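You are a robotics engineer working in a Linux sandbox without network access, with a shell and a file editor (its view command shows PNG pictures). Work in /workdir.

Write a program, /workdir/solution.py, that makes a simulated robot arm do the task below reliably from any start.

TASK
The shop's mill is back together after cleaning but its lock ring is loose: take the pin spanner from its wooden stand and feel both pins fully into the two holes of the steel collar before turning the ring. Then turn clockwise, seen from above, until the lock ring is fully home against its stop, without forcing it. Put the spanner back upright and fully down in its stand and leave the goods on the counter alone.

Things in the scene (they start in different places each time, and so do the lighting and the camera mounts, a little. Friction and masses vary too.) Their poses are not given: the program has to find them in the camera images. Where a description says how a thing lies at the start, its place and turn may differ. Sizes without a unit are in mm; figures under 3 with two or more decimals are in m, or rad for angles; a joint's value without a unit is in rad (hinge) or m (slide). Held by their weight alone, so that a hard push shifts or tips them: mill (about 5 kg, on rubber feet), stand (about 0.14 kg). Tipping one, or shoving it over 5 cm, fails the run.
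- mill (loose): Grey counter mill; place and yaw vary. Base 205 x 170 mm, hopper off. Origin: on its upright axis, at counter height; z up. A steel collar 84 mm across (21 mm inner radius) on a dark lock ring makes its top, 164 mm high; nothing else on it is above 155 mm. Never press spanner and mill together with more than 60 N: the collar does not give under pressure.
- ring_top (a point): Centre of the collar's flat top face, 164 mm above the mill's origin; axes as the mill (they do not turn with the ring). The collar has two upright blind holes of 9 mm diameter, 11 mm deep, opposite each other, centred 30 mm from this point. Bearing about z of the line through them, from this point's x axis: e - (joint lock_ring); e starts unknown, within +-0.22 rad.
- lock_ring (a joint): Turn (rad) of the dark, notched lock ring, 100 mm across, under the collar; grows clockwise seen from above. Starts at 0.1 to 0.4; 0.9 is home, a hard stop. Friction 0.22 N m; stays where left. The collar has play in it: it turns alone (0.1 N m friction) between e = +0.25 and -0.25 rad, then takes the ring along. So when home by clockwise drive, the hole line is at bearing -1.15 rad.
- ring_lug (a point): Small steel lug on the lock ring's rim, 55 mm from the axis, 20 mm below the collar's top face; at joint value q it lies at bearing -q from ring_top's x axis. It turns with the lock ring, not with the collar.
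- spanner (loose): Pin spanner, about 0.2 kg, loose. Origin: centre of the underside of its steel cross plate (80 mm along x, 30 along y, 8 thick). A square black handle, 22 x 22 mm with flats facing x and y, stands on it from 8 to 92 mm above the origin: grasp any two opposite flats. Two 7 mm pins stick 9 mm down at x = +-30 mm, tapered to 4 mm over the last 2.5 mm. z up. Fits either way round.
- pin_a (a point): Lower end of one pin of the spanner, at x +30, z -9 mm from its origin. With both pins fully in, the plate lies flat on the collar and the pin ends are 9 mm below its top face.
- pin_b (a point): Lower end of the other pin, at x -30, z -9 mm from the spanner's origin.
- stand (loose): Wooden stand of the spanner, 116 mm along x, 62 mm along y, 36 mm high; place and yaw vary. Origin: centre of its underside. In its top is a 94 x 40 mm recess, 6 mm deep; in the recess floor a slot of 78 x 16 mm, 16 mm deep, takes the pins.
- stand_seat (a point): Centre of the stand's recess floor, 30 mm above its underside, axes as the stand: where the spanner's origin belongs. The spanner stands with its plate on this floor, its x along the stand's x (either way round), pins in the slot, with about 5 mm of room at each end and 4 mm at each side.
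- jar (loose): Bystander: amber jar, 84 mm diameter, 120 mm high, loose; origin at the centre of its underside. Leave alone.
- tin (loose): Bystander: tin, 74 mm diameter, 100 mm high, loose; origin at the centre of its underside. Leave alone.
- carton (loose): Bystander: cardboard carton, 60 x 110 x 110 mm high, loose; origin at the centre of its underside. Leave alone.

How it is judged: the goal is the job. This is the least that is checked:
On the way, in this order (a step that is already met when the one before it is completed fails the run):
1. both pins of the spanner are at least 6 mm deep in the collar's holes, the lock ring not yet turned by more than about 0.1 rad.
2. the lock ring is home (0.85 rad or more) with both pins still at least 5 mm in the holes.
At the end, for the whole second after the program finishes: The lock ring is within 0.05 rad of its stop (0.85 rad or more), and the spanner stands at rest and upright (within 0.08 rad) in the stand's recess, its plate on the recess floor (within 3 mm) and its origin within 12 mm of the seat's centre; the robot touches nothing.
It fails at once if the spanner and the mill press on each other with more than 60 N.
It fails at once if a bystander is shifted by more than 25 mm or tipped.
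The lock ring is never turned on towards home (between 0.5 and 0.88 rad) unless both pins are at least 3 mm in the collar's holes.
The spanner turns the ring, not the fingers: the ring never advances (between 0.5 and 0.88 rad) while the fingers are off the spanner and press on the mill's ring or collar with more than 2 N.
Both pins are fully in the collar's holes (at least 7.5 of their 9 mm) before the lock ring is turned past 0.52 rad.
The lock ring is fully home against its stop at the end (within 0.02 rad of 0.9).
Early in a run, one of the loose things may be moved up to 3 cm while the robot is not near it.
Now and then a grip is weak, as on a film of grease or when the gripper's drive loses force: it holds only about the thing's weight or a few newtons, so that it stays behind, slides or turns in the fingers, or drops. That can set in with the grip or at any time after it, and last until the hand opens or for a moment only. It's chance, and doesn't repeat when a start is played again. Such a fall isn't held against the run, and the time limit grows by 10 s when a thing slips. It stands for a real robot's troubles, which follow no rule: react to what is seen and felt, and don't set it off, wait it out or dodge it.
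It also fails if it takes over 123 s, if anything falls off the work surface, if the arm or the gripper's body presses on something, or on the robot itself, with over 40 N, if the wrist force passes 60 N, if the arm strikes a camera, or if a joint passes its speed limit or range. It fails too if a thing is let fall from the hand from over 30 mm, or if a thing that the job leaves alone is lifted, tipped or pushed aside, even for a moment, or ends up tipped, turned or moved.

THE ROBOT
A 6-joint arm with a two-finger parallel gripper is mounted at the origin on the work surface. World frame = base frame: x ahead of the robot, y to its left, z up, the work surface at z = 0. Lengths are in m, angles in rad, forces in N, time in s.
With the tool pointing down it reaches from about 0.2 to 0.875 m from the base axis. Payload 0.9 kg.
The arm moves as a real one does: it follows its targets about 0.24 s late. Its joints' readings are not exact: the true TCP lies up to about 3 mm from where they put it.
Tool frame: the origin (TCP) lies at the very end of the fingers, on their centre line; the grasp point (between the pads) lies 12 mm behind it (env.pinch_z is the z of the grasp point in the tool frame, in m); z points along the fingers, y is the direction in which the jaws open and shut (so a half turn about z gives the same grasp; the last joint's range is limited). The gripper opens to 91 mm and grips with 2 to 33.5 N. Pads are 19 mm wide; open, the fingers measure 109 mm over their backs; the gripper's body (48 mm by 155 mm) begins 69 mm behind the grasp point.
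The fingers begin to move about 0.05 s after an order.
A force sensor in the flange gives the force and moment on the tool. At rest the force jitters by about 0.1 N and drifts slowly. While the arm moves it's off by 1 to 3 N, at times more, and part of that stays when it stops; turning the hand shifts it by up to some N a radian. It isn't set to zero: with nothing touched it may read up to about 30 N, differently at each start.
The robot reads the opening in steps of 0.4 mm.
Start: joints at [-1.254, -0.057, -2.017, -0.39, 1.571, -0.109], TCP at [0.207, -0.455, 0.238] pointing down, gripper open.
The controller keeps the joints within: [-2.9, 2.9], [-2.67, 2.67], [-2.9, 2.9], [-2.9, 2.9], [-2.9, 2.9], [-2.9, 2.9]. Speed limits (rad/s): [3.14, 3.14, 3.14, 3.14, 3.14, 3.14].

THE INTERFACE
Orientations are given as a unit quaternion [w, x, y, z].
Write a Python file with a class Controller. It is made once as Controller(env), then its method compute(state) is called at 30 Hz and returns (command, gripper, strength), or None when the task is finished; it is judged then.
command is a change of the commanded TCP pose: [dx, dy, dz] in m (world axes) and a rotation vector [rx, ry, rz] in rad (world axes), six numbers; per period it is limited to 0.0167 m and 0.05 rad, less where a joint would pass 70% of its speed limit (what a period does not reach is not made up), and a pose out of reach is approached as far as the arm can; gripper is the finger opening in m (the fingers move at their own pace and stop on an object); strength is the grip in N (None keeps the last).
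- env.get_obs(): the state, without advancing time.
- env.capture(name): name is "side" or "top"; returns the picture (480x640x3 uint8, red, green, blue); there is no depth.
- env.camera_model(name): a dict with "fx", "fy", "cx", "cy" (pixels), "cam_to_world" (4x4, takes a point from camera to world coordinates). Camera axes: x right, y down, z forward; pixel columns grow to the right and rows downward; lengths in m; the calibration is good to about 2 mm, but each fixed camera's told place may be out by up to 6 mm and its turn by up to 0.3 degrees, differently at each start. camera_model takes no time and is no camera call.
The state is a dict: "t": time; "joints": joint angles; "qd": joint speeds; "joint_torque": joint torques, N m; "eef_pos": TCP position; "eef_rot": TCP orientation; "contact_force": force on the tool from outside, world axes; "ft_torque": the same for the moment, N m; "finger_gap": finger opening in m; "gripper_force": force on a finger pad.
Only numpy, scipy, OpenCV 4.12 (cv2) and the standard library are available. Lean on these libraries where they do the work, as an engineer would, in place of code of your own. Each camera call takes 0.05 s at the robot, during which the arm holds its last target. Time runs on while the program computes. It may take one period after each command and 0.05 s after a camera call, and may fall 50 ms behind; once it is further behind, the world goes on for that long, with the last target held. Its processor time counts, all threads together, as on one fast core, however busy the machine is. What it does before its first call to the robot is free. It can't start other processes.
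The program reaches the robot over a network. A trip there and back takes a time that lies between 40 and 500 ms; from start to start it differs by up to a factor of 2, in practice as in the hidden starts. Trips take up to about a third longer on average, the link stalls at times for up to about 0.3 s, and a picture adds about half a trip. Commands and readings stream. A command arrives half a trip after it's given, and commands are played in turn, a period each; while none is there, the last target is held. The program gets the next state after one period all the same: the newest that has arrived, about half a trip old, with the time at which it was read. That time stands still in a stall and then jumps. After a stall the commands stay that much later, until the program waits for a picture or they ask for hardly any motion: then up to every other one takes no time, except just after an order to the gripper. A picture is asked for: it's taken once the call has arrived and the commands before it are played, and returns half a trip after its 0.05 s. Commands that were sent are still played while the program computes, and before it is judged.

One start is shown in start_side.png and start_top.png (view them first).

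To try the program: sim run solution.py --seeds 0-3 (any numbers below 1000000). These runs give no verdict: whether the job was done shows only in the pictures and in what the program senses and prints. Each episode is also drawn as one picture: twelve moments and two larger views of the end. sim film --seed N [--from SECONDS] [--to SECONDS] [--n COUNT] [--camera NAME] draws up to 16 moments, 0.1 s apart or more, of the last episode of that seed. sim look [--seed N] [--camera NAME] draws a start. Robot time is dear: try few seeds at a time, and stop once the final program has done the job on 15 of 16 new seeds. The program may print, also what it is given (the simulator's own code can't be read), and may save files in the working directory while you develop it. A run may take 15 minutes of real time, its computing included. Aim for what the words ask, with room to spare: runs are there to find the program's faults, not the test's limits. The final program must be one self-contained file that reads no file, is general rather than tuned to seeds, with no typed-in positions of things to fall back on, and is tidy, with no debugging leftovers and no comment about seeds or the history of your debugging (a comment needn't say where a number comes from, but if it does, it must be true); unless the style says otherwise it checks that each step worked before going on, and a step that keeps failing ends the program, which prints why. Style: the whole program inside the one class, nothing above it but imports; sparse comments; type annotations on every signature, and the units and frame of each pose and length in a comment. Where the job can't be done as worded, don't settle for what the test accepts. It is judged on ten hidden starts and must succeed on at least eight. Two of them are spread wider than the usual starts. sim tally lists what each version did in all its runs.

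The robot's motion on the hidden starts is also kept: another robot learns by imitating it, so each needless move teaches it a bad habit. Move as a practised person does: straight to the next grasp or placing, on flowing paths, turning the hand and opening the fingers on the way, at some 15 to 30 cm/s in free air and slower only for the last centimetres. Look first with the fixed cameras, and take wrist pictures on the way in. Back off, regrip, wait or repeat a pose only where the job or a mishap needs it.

View /workdir/start_side.png

View /workdir/start_top.png

```bash
cd /workdir; ls -la; sim --help; sim run --help; sim look --help; sim film --help; nproc; python3 -c "import cv2,scipy,numpy;print(cv2.__version__,scipy.__version__,numpy.__version__)"
```

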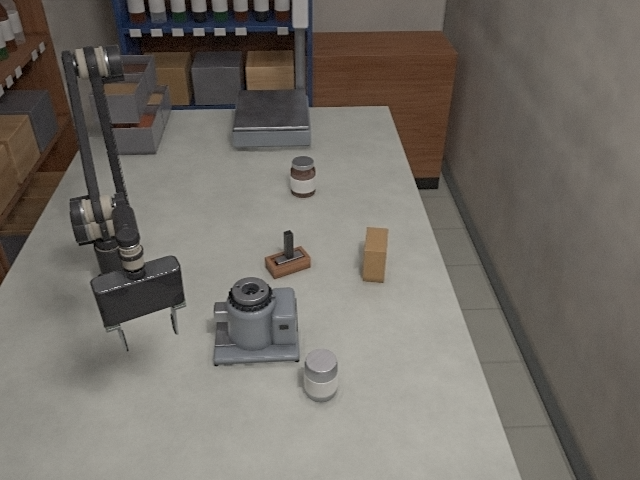

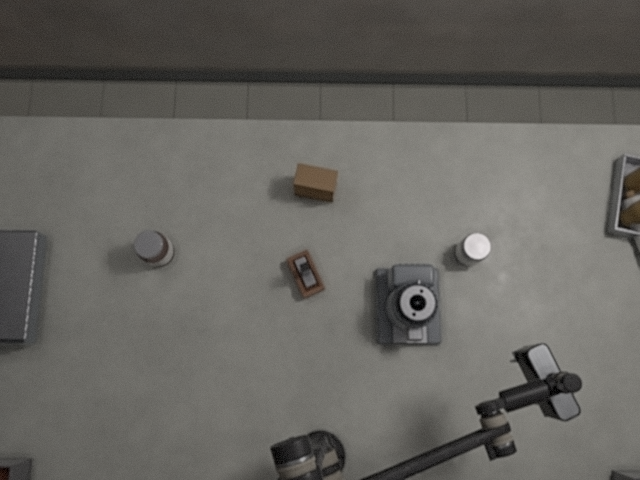

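```text
total 788
drwxr-xr-x  3 agent agent   4096 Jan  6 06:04 .
drwxr-xr-x 23 root  root    4096 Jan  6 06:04 ..
drwxr-xr-x  2 agent agent   4096 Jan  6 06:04 pics
-rw-r--r--  1 agent agent 397493 Jan  1  1970 start_side.png
-rw-r--r--  1 agent agent 390109 Jan  1  1970 start_top.png
usage: sim [-h] {run,look,film,tally} ...

positional arguments:
  {run,look,film,tally}

options:
  -h, --help            show this help message and exit
usage: sim run [-h] [--seeds SEEDS] [--film] program

positional arguments:
  program

options:
  -h, --help     show this help message and exit
  --seeds SEEDS
  --film
usage: sim look [-h] [--seed SEED] [--camera CAMERA]

options:
  -h, --help       show this help message and exit
  --seed SEED
  --camera CAMERA
usage: sim film [-h] [--seed SEED] [--from START] [--to STOP] [--n N]
                [--camera CAMERA]

options:
  -h, --help       show this help message and exit
  --seed SEED
  --from START
  --to STOP
  --n N
  --camera CAMERA
4
4.12.0 1.16.1 2.3.5
```

```bash
cd /workdir; mkdir -p data; cat > grab.py <<'E'
import numpy as np, pickle, os, time
class Controller:
    def __init__(s, env):
        s.env=env
        n=len(os.listdir('/workdir/data'))
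        d={'obs':env.get_obs(),'cam':{c:env.camera_model(c) for c in('top','side')},'top':[],'side':[],'t':[]}
        for i in range(3):
            for c in('top','side'):
                d[c].append(env.capture(c)); d['t'].append(env.get_obs()['t'])
        print(n,d['t'],d['obs'],d['cam'],[a for a in dir(env) if a[0]!='_'],env.pinch_z)
        pickle.dump(d,open('/workdir/data/g%d_%d.pkl'%(n,os.getpid()),'wb'))
    def compute(s,st): return None
E
time sim run grab.py --seeds 0-1; ls data pics
```

```text
seed 0: ran (3.74 s)
  peaks (forces smoothed over 0.04 s; joint_speed as a share of its limit): {'wrist_N': 0.13, 'joint_speed': 0.0}
  printed:
    0 [0.2667, 0.6917, 1.0833, 1.4583, 1.925, 2.3083] {'t': 0.0, 'joints': array([-1.25410017, -0.05488741, -2.0200133 , -0.38684316,  1.57118392,
           -0.10923682]), 'qd': array([ 1.68219121e-04, -2.72455351e-04,  5.00752838e-05, -7.23999151e-04,
           -2.79794915e-04, -1.73602553e-04]), 'joint_torque': array([ 0.04346688, -8.27407623,  9.38118632, -2.01603531, -0.01049433,
            0.02133667]), 'eef_pos': array([ 0.20619633, -0.45389937,  0.2356312 ]), 'eef_rot': array([-0.00250904,  0.84057998, -0.54167449, -0.00278457]), 'contact_force': array([ 2.68124185,  4.96726118, -8.30829166]), 'ft_torque': array([ 0.15342826, -0.01395509,  0.04165968]), 'gripper_force': 0.0, 'finger_gap': 0.091298} {'top': {'fx': 597.1160285313547, 'fy': 597.1160285313547, 'cx': 309.61384141403863, 'cy': 244.96760239310387, 'cam_to_world': array([[-0.02077001, -0.97681624,  0.21306956,  0.22151831],
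           [-0.9997817 ,  0.0207768 , -0.00220756,  0.02251891],
           [-0.00227052, -0.2130689 , -0.97703454,  1.59348771],
           [ 0.        ,  0.        ,  0.        ,  1.        ]])}, 'side': {'fx': 592.5977289794062, 'fy': 592.5977289794062, 'cx': 312.09692884552663, 'cy': 237.58210425663978, 'cam_to_world': array([[ 0.99904157, -0.01873195,  0.03956068,  0.48074945],
           [-0.04312183, -0.5763201 ,  0.81608556, -1.28204359],
           [ 0.00751274, -0.81700934, -0.5765755 ,  1.03982172],
           [ 0.        ,  0.        ,  0.        ,  1.        ]])}} ['IKError', 'camera_model', 'capture', 'get_obs', 'pinch_z'] -0.0115
seed 1: ran (3.73 s)
  peaks (forces smoothed over 0.04 s; joint_speed as a share of its limit): {'wrist_N': 0.13, 'joint_speed': 0.0}
  printed:
    0 [0.275, 0.725, 1.1, 1.5333, 1.9, 2.2917] {'t': 0.0, 'joints': array([-1.25409848, -0.05488585, -2.02001567, -0.38684485,  1.5711844 ,
           -0.10923234]), 'qd': array([-2.85648969e-04,  4.74899985e-05,  1.46877523e-04, -4.78156123e-04,
            9.83178305e-04,  3.99074746e-04]), 'joint_torque': array([ 0.05501619, -8.34391486,  9.40754586, -2.00812601,  0.0483584 ,
            0.04962932]), 'eef_pos': array([ 0.20619706, -0.45389854,  0.23562947]), 'eef_rot': array([-0.00250992,  0.84057922, -0.54167566, -0.00278529]), 'contact_force': array([ 0.68829663, -4.86811156, -2.14598511]), 'ft_torque': array([0.01390151, 0.00456836, 0.00134446]), 'gripper_force': 0.0, 'finger_gap': 0.091298} {'top': {'fx': 597.1160285313547, 'fy': 597.1160285313547, 'cx': 309.61384141403863, 'cy': 244.96760239310387, 'cam_to_world': array([[-0.03496494, -0.97516525,  0.21870112,  0.20401229],
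           [-0.99934171,  0.03623441,  0.00179522,  0.03309146],
           [-0.00967514, -0.21849438, -0.97579024,  1.61454711],
           [ 0.        ,  0.        ,  0.        ,  1.        ]])}, 'side': {'fx': 592.5977289794062, 'fy': 592.5977289794062, 'cx': 312.09692884552663, 'cy': 237.58210425663978, 'cam_to_world': array([[ 0.99763701, -0.05643268,  0.03918866,  0.48031614],
           [-0.06478504, -0.58276594,  0.81005355, -1.26771468],
           [-0.02287568, -0.81067824, -0.58504486,  1.05424007],
           [ 0.        ,  0.        ,  0.        ,  1.        ]])}} ['IKError', 'camera_model', 'capture', 'get_obs', 'pinch_z'] -0.0115
2 run
data:
g0_891.pkl
g0_892.pkl

pics:

real	0m34.025s
user	0m0.031s
sys	0m0.016s
```

```bash
cd /workdir; cat > grab.py <<'E'
import numpy as np, pickle, os, time
class Controller:
    def __init__(s, env):
        s.env=env
        d={'obs':env.get_obs(),'cam':{c:env.camera_model(c) for c in('top','side')},'top':[],'side':[],'t':[]}
        for i in range(2):
            for c in('top','side'):
                d[c].append(env.capture(c)); d['t'].append(env.get_obs()['t'])
        print(os.getpid(),d['t'])
        pickle.dump(d,open('/workdir/data/g0_%d.pkl'%(os.getpid()),'wb'))
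    def compute(s,st): return None
E
time sim run grab.py --seeds 2-13 | grep -v peaks; ls data pics; sim look --seed 3; ls pics; sim tally
```

```text
seed 2: ran (3.07 s)
  printed:
    1443 [0.3083, 0.725, 1.1917, 1.6333]
seed 3: ran (3.28 s)
  printed:
    1439 [0.3333, 0.875, 1.3417, 1.8417]
seed 4: ran (2.92 s)
  printed:
    1442 [0.3083, 0.6917, 1.0583, 1.5]
seed 5: ran (3.68 s, 0.07 s of it while the program computed)
  printed:
    1441 [0.5417, 1.1, 1.6333, 2.2]
seed 6: ran (3.53 s)
  printed:
    2078 [0.375, 0.8667, 1.55, 2.0583]
seed 7: ran (3.58 s)
  printed:
    2146 [0.4167, 1.025, 1.5833, 2.1167]
seed 8: ran (3.28 s)
  printed:
    2149 [0.3667, 0.8917, 1.3583, 1.825]
seed 9: ran (3.53 s)
  printed:
    2152 [0.4, 0.95, 1.45, 1.9917]
seed 10: ran (3.33 s)
  printed:
    2555 [0.325, 0.8, 1.4, 1.9]
seed 11: ran (3.06 s)
  printed:
    2795 [0.3167, 0.7833, 1.2167, 1.5917]
seed 12: ran (3.22 s)
  printed:
    2854 [0.3, 0.7667, 1.2833, 1.7917]
seed 13: ran (3.01 s)
  printed:
    2857 [0.275, 0.7167, 1.1667, 1.5917]
12 run
data:
g0_1439.pkl
g0_1441.pkl
g0_1442.pkl
g0_1443.pkl
g0_2078.pkl
g0_2146.pkl
g0_2149.pkl
g0_2152.pkl
g0_2555.pkl
g0_2795.pkl
g0_2854.pkl
g0_2857.pkl
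g0_891.pkl
g0_892.pkl

pics:
picture: /workdir/pics/look_1.png
look_1.png
version 1, grab.py: 2 runs, on seeds 0-1; peak wrist force 0 N, highest fall 0 mm, largest shift of a thing to be left alone 0 mm
version 2, grab.py: 12 runs, on seeds 2-13; peak wrist force 0 N, highest fall 0 mm, largest shift of a thing to be left alone 0 mm
The program as it stands hasn't run.

real	0m43.598s
user	0m0.048s
sys	0m0.000s
```

```bash
cd /workdir; i=0; for p in 891 892 1443 1439 1442 1441 2078 2146 2149 2152 2555 2795 2854 2857; do mv data/g0_$p.pkl data/s$i.pkl; i=$((i+1)); done
cat > mont.py <<'E'
import pickle,cv2,numpy as np
D=[pickle.load(open(f'data/s{i}.pkl','rb')) for i in range(14)]
for c in('top','side'):
    ims=[d[c][0][:,:,::-1] for d in D[:12]]
    m=np.vstack([np.hstack(ims[i*3:i*3+3]) for i in range(4)])
    cv2.imwrite(f'pics/m_{c}.png',m)
E
python3 mont.py
```

View /workdir/pics/m_top.png

View /workdir/pics/m_side.png

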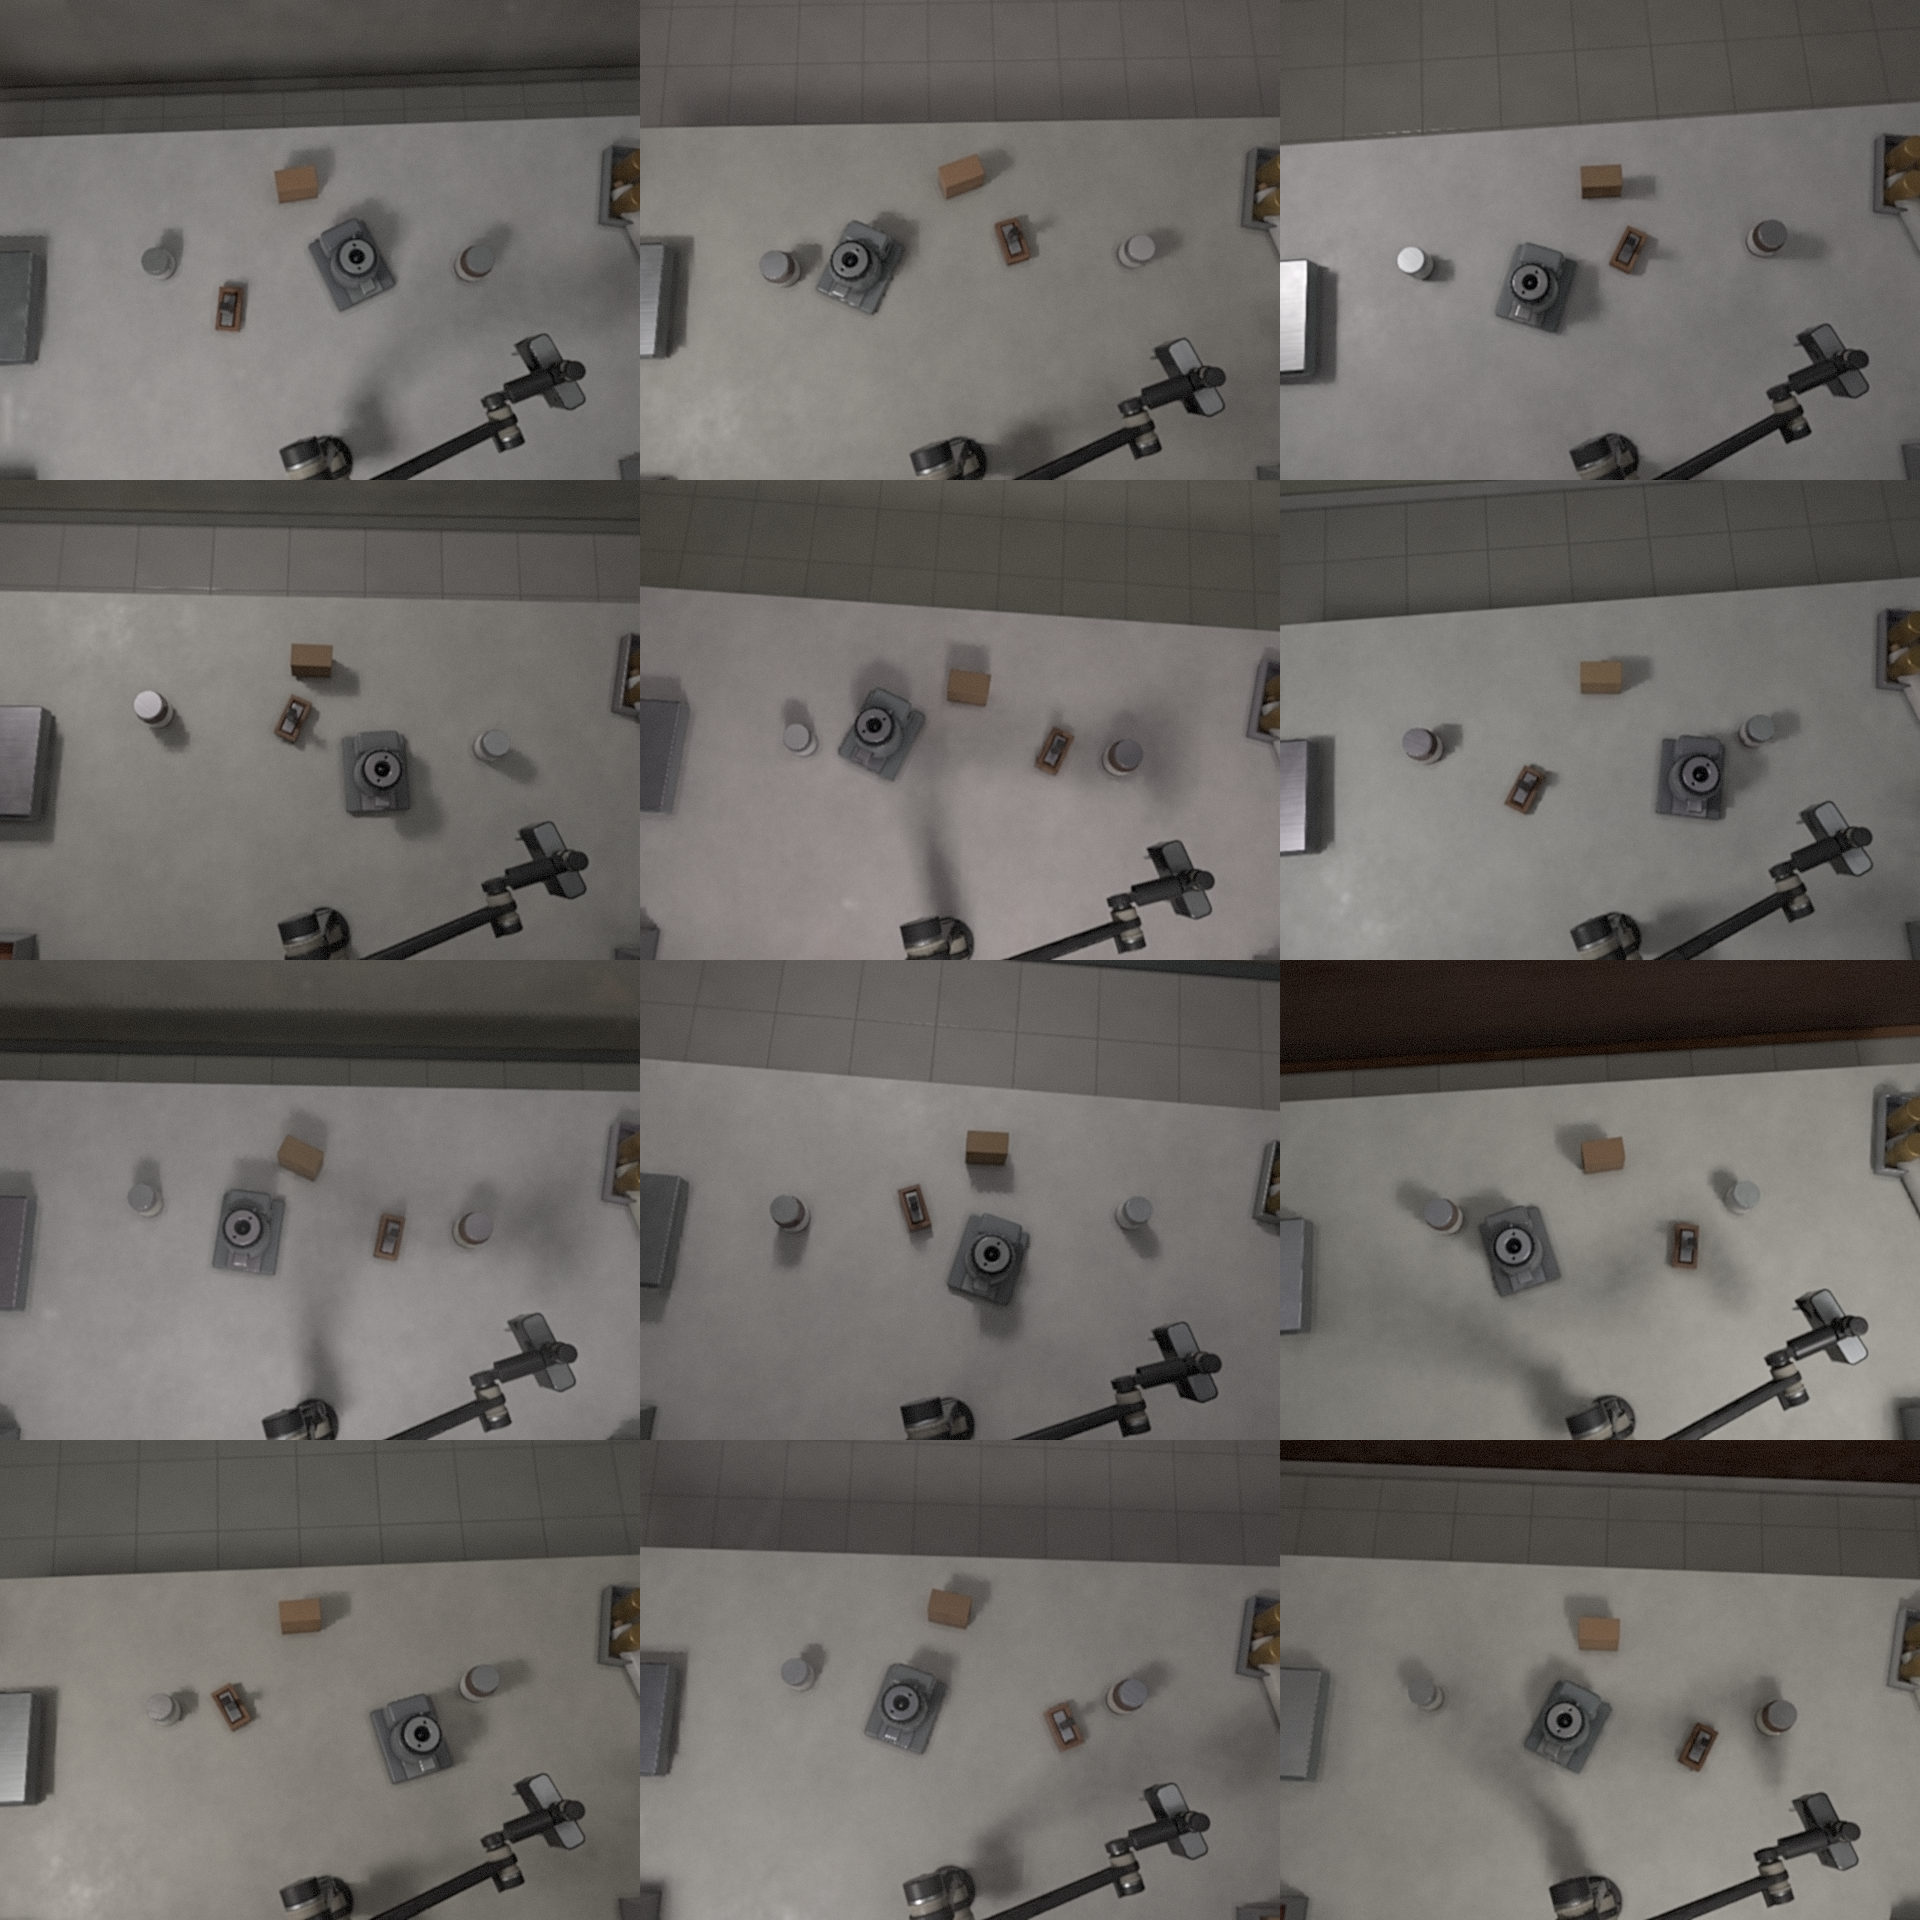

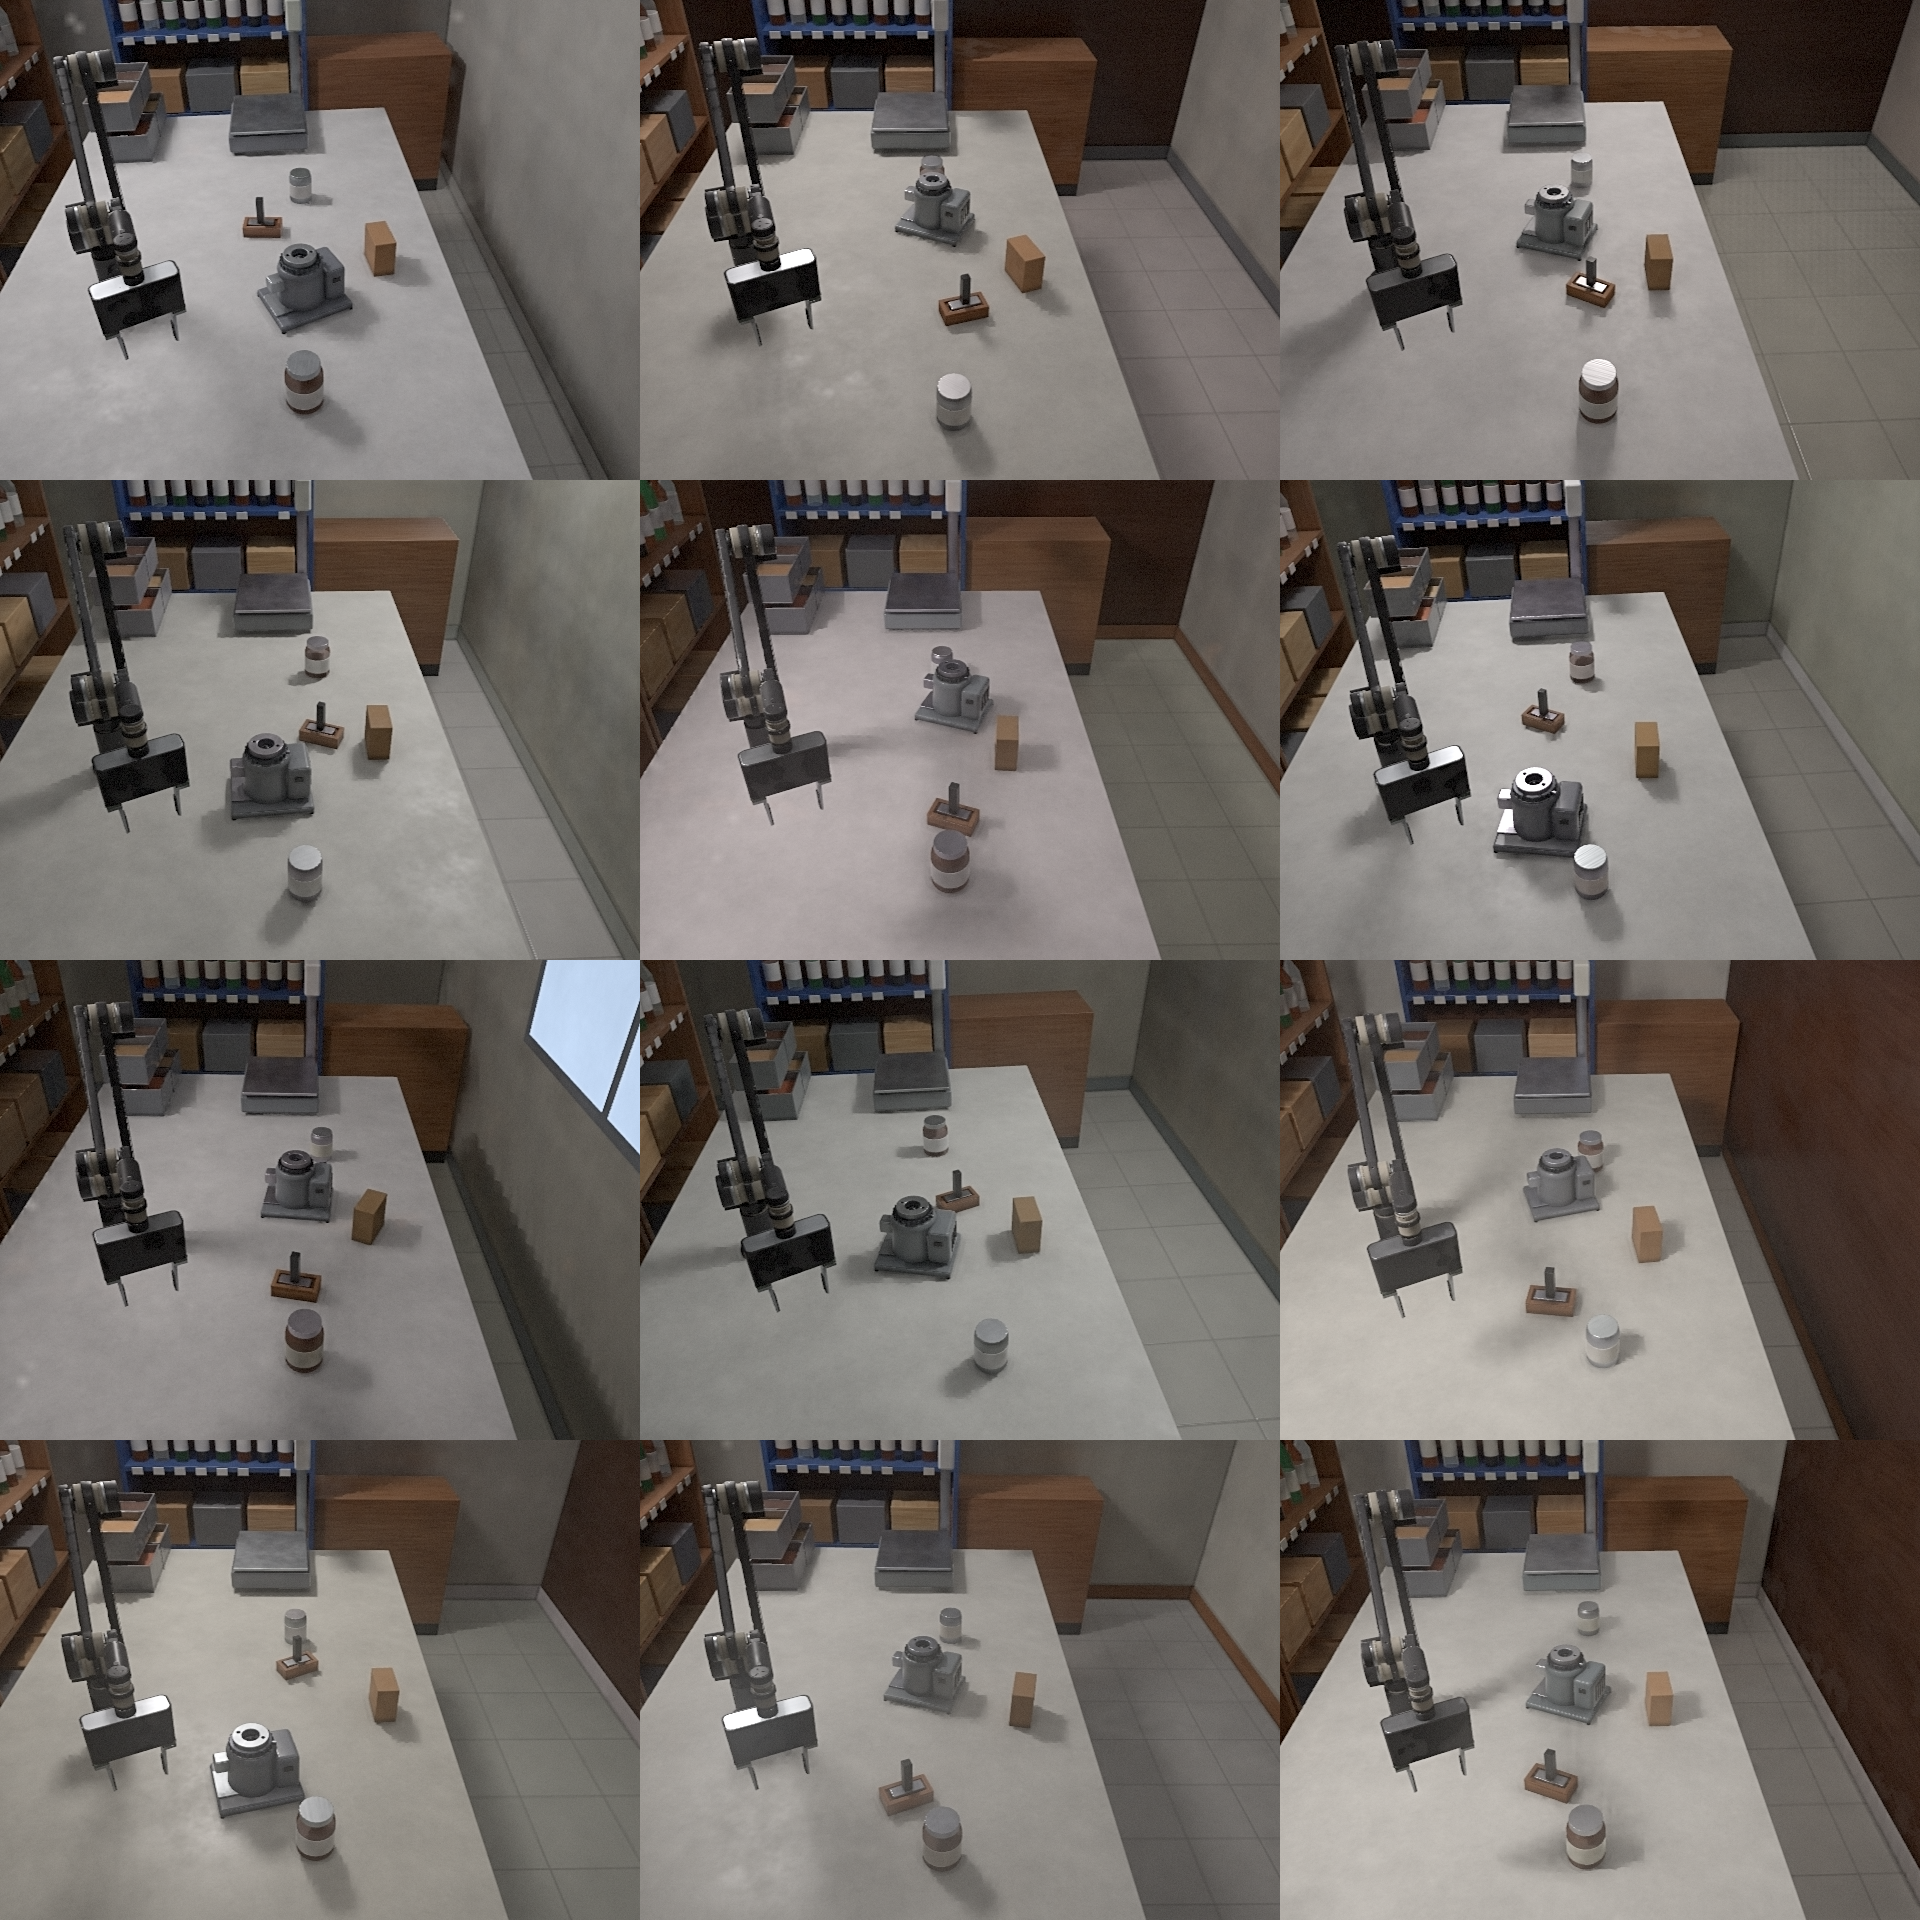

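```bash
cd /workdir; cat > util.py <<'E'
import pickle,cv2,numpy as np
def load(i): return pickle.load(open(f'data/s{i}.pkl','rb'))
def proj(cam,P):
    T=np.asarray(cam['cam_to_world']); q=(np.asarray(P)-T[:3,3])@T[:3,:3]
    return np.stack([cam['fx']*q[...,0]/q[...,2]+cam['cx'],cam['fy']*q[...,1]/q[...,2]+cam['cy']],-1)
def rect(img,cam,c,z,half,res,interp=cv2.INTER_CUBIC):
    n=int(round(half/res)); a=np.arange(-n,n+1)*res
    X,Y=np.meshgrid(c[0]+a,c[1]-a)
    uv=proj(cam,np.stack([X,Y,np.full_like(X,z)],-1)).astype(np.float32)
    return cv2.remap(img,uv[...,0],uv[...,1],interp,borderMode=cv2.BORDER_REPLICATE)
def find_collar(img,cam):
    g=cv2.cvtColor(img,cv2.COLOR_RGB2GRAY).astype(np.float32)
    R=rect(np.log(g+10),cam,(0.5,0),0.164,0.5,0.002)
    a=np.arange(-25,26)*0.002; r=np.hypot(*np.meshgrid(a,a))
    t=cv2.GaussianBlur(((r>0.021)&(r<0.042)).astype(np.float32),(0,0),1)
    m=cv2.matchTemplate(R,t,cv2.TM_CCOEFF_NORMED,mask=(r<0.05).astype(np.float32)); m[~np.isfinite(m)]=0
    _,s,_,l=cv2.minMaxLoc(m)
    return np.array([0.5+(l[0]+25-250)*0.002,-(l[1]+25-250)*0.002]),s
def find_stand(img,cam):
    R=rect(img,cam,(0.5,0),0.036,0.45,0.002).astype(np.float32)
    k=cv2.GaussianBlur((R[...,0]-R[...,2])/(R.sum(-1)+20),(0,0),1)
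    best=(-1,)
    a=np.arange(-36,37)*0.002; X,Y=np.meshgrid(a,-a)
    for th in np.arange(-1.57,1.57,0.1):
        u=X*np.cos(th)+Y*np.sin(th); v=-X*np.sin(th)+Y*np.cos(th)
        t=((abs(u)<.058)&(abs(v)<.031)&~((abs(u)<.04)&(abs(v)<.015))).astype(np.float32)
        m=cv2.matchTemplate(k,t,cv2.TM_CCOEFF_NORMED)
        _,s,_,l=cv2.minMaxLoc(m)
        if s>best[0]: best=(s,np.array([0.5+(l[0]+36-225)*0.002,-(l[1]+36-225)*0.002]),th)
    return best
E
cat > z.py <<'E'
from util import *
rows=[]
for i in range(14):
    d=load(i); c,s=find_collar(d['top'][0],d['cam']['top']); st=find_stand(d['top'][0],d['cam']['top'])
    print(i,c,s,st)
    rows.append(np.hstack([rect(d[k][0],d['cam'][k],p,z,0.075,0.000625) for p,z in((c,.164),(st[1],.036)) for k in('top','side')]))
cv2.imwrite('pics/z.png',np.hstack([np.vstack(rows[:7]),np.vstack(rows[7:])])[:,:,::-1])
E
python3 z.py
```

View /workdir/pics/z.png

```text
0 [ 0.496 -0.078] 0.838188886642456 (0.8377628922462463, array([0.392, 0.258]), np.float64(-0.06999999999999873))
1 [0.502 0.264] 0.7897131443023682 (0.8488967418670654, array([ 0.572, -0.148]), np.float64(0.23000000000000154))
2 [0.456 0.176] 0.7921367883682251 (0.8921647667884827, array([ 0.548, -0.084]), np.float64(-0.5699999999999992))
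3 [ 0.41  -0.136] 0.8187257051467896 (0.8652028441429138, array([0.558, 0.092]), np.float64(-0.369999999999999))
4 [0.518 0.226] 0.8367059230804443 (0.9007875323295593, array([ 0.512, -0.248]), np.float64(-0.369999999999999))
5 [ 0.38  -0.234] 0.8296025991439819 (0.8649852871894836, array([0.396, 0.206]), np.float64(-0.5699999999999992))
6 [0.478 0.18 ] 0.9020029306411743 (0.8791517615318298, array([ 0.482, -0.198]), np.float64(-0.16999999999999882))
7 [ 0.418 -0.068] 0.7971369624137878 (0.8802892565727234, array([0.544, 0.138]), np.float64(0.4300000000000017))
8 [0.444 0.206] 0.8479439616203308 (0.8496518731117249, array([ 0.432, -0.236]), np.float64(-0.16999999999999882))
9 [ 0.408 -0.242] 0.8495096564292908 (0.8695647716522217, array([0.522, 0.242]), np.float64(0.4300000000000017))
10 [0.466 0.136] 0.8754830360412598 (0.8230502605438232, array([ 0.434, -0.29 ]), np.float64(0.4300000000000017))
11 [0.436 0.1  ] 0.8480675220489502 (0.884490966796875, array([ 0.4  , -0.254]), np.float64(-0.4699999999999991))
12 [ 0.584 -0.288] 0.8207566738128662 (0.8321974277496338, array([0.51 , 0.286]), np.float64(-0.4699999999999991))
13 [ 0.472 -0.258] 0.8999121785163879 (0.8249316215515137, array([0.538, 0.264]), np.float64(-0.5699999999999992))
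```

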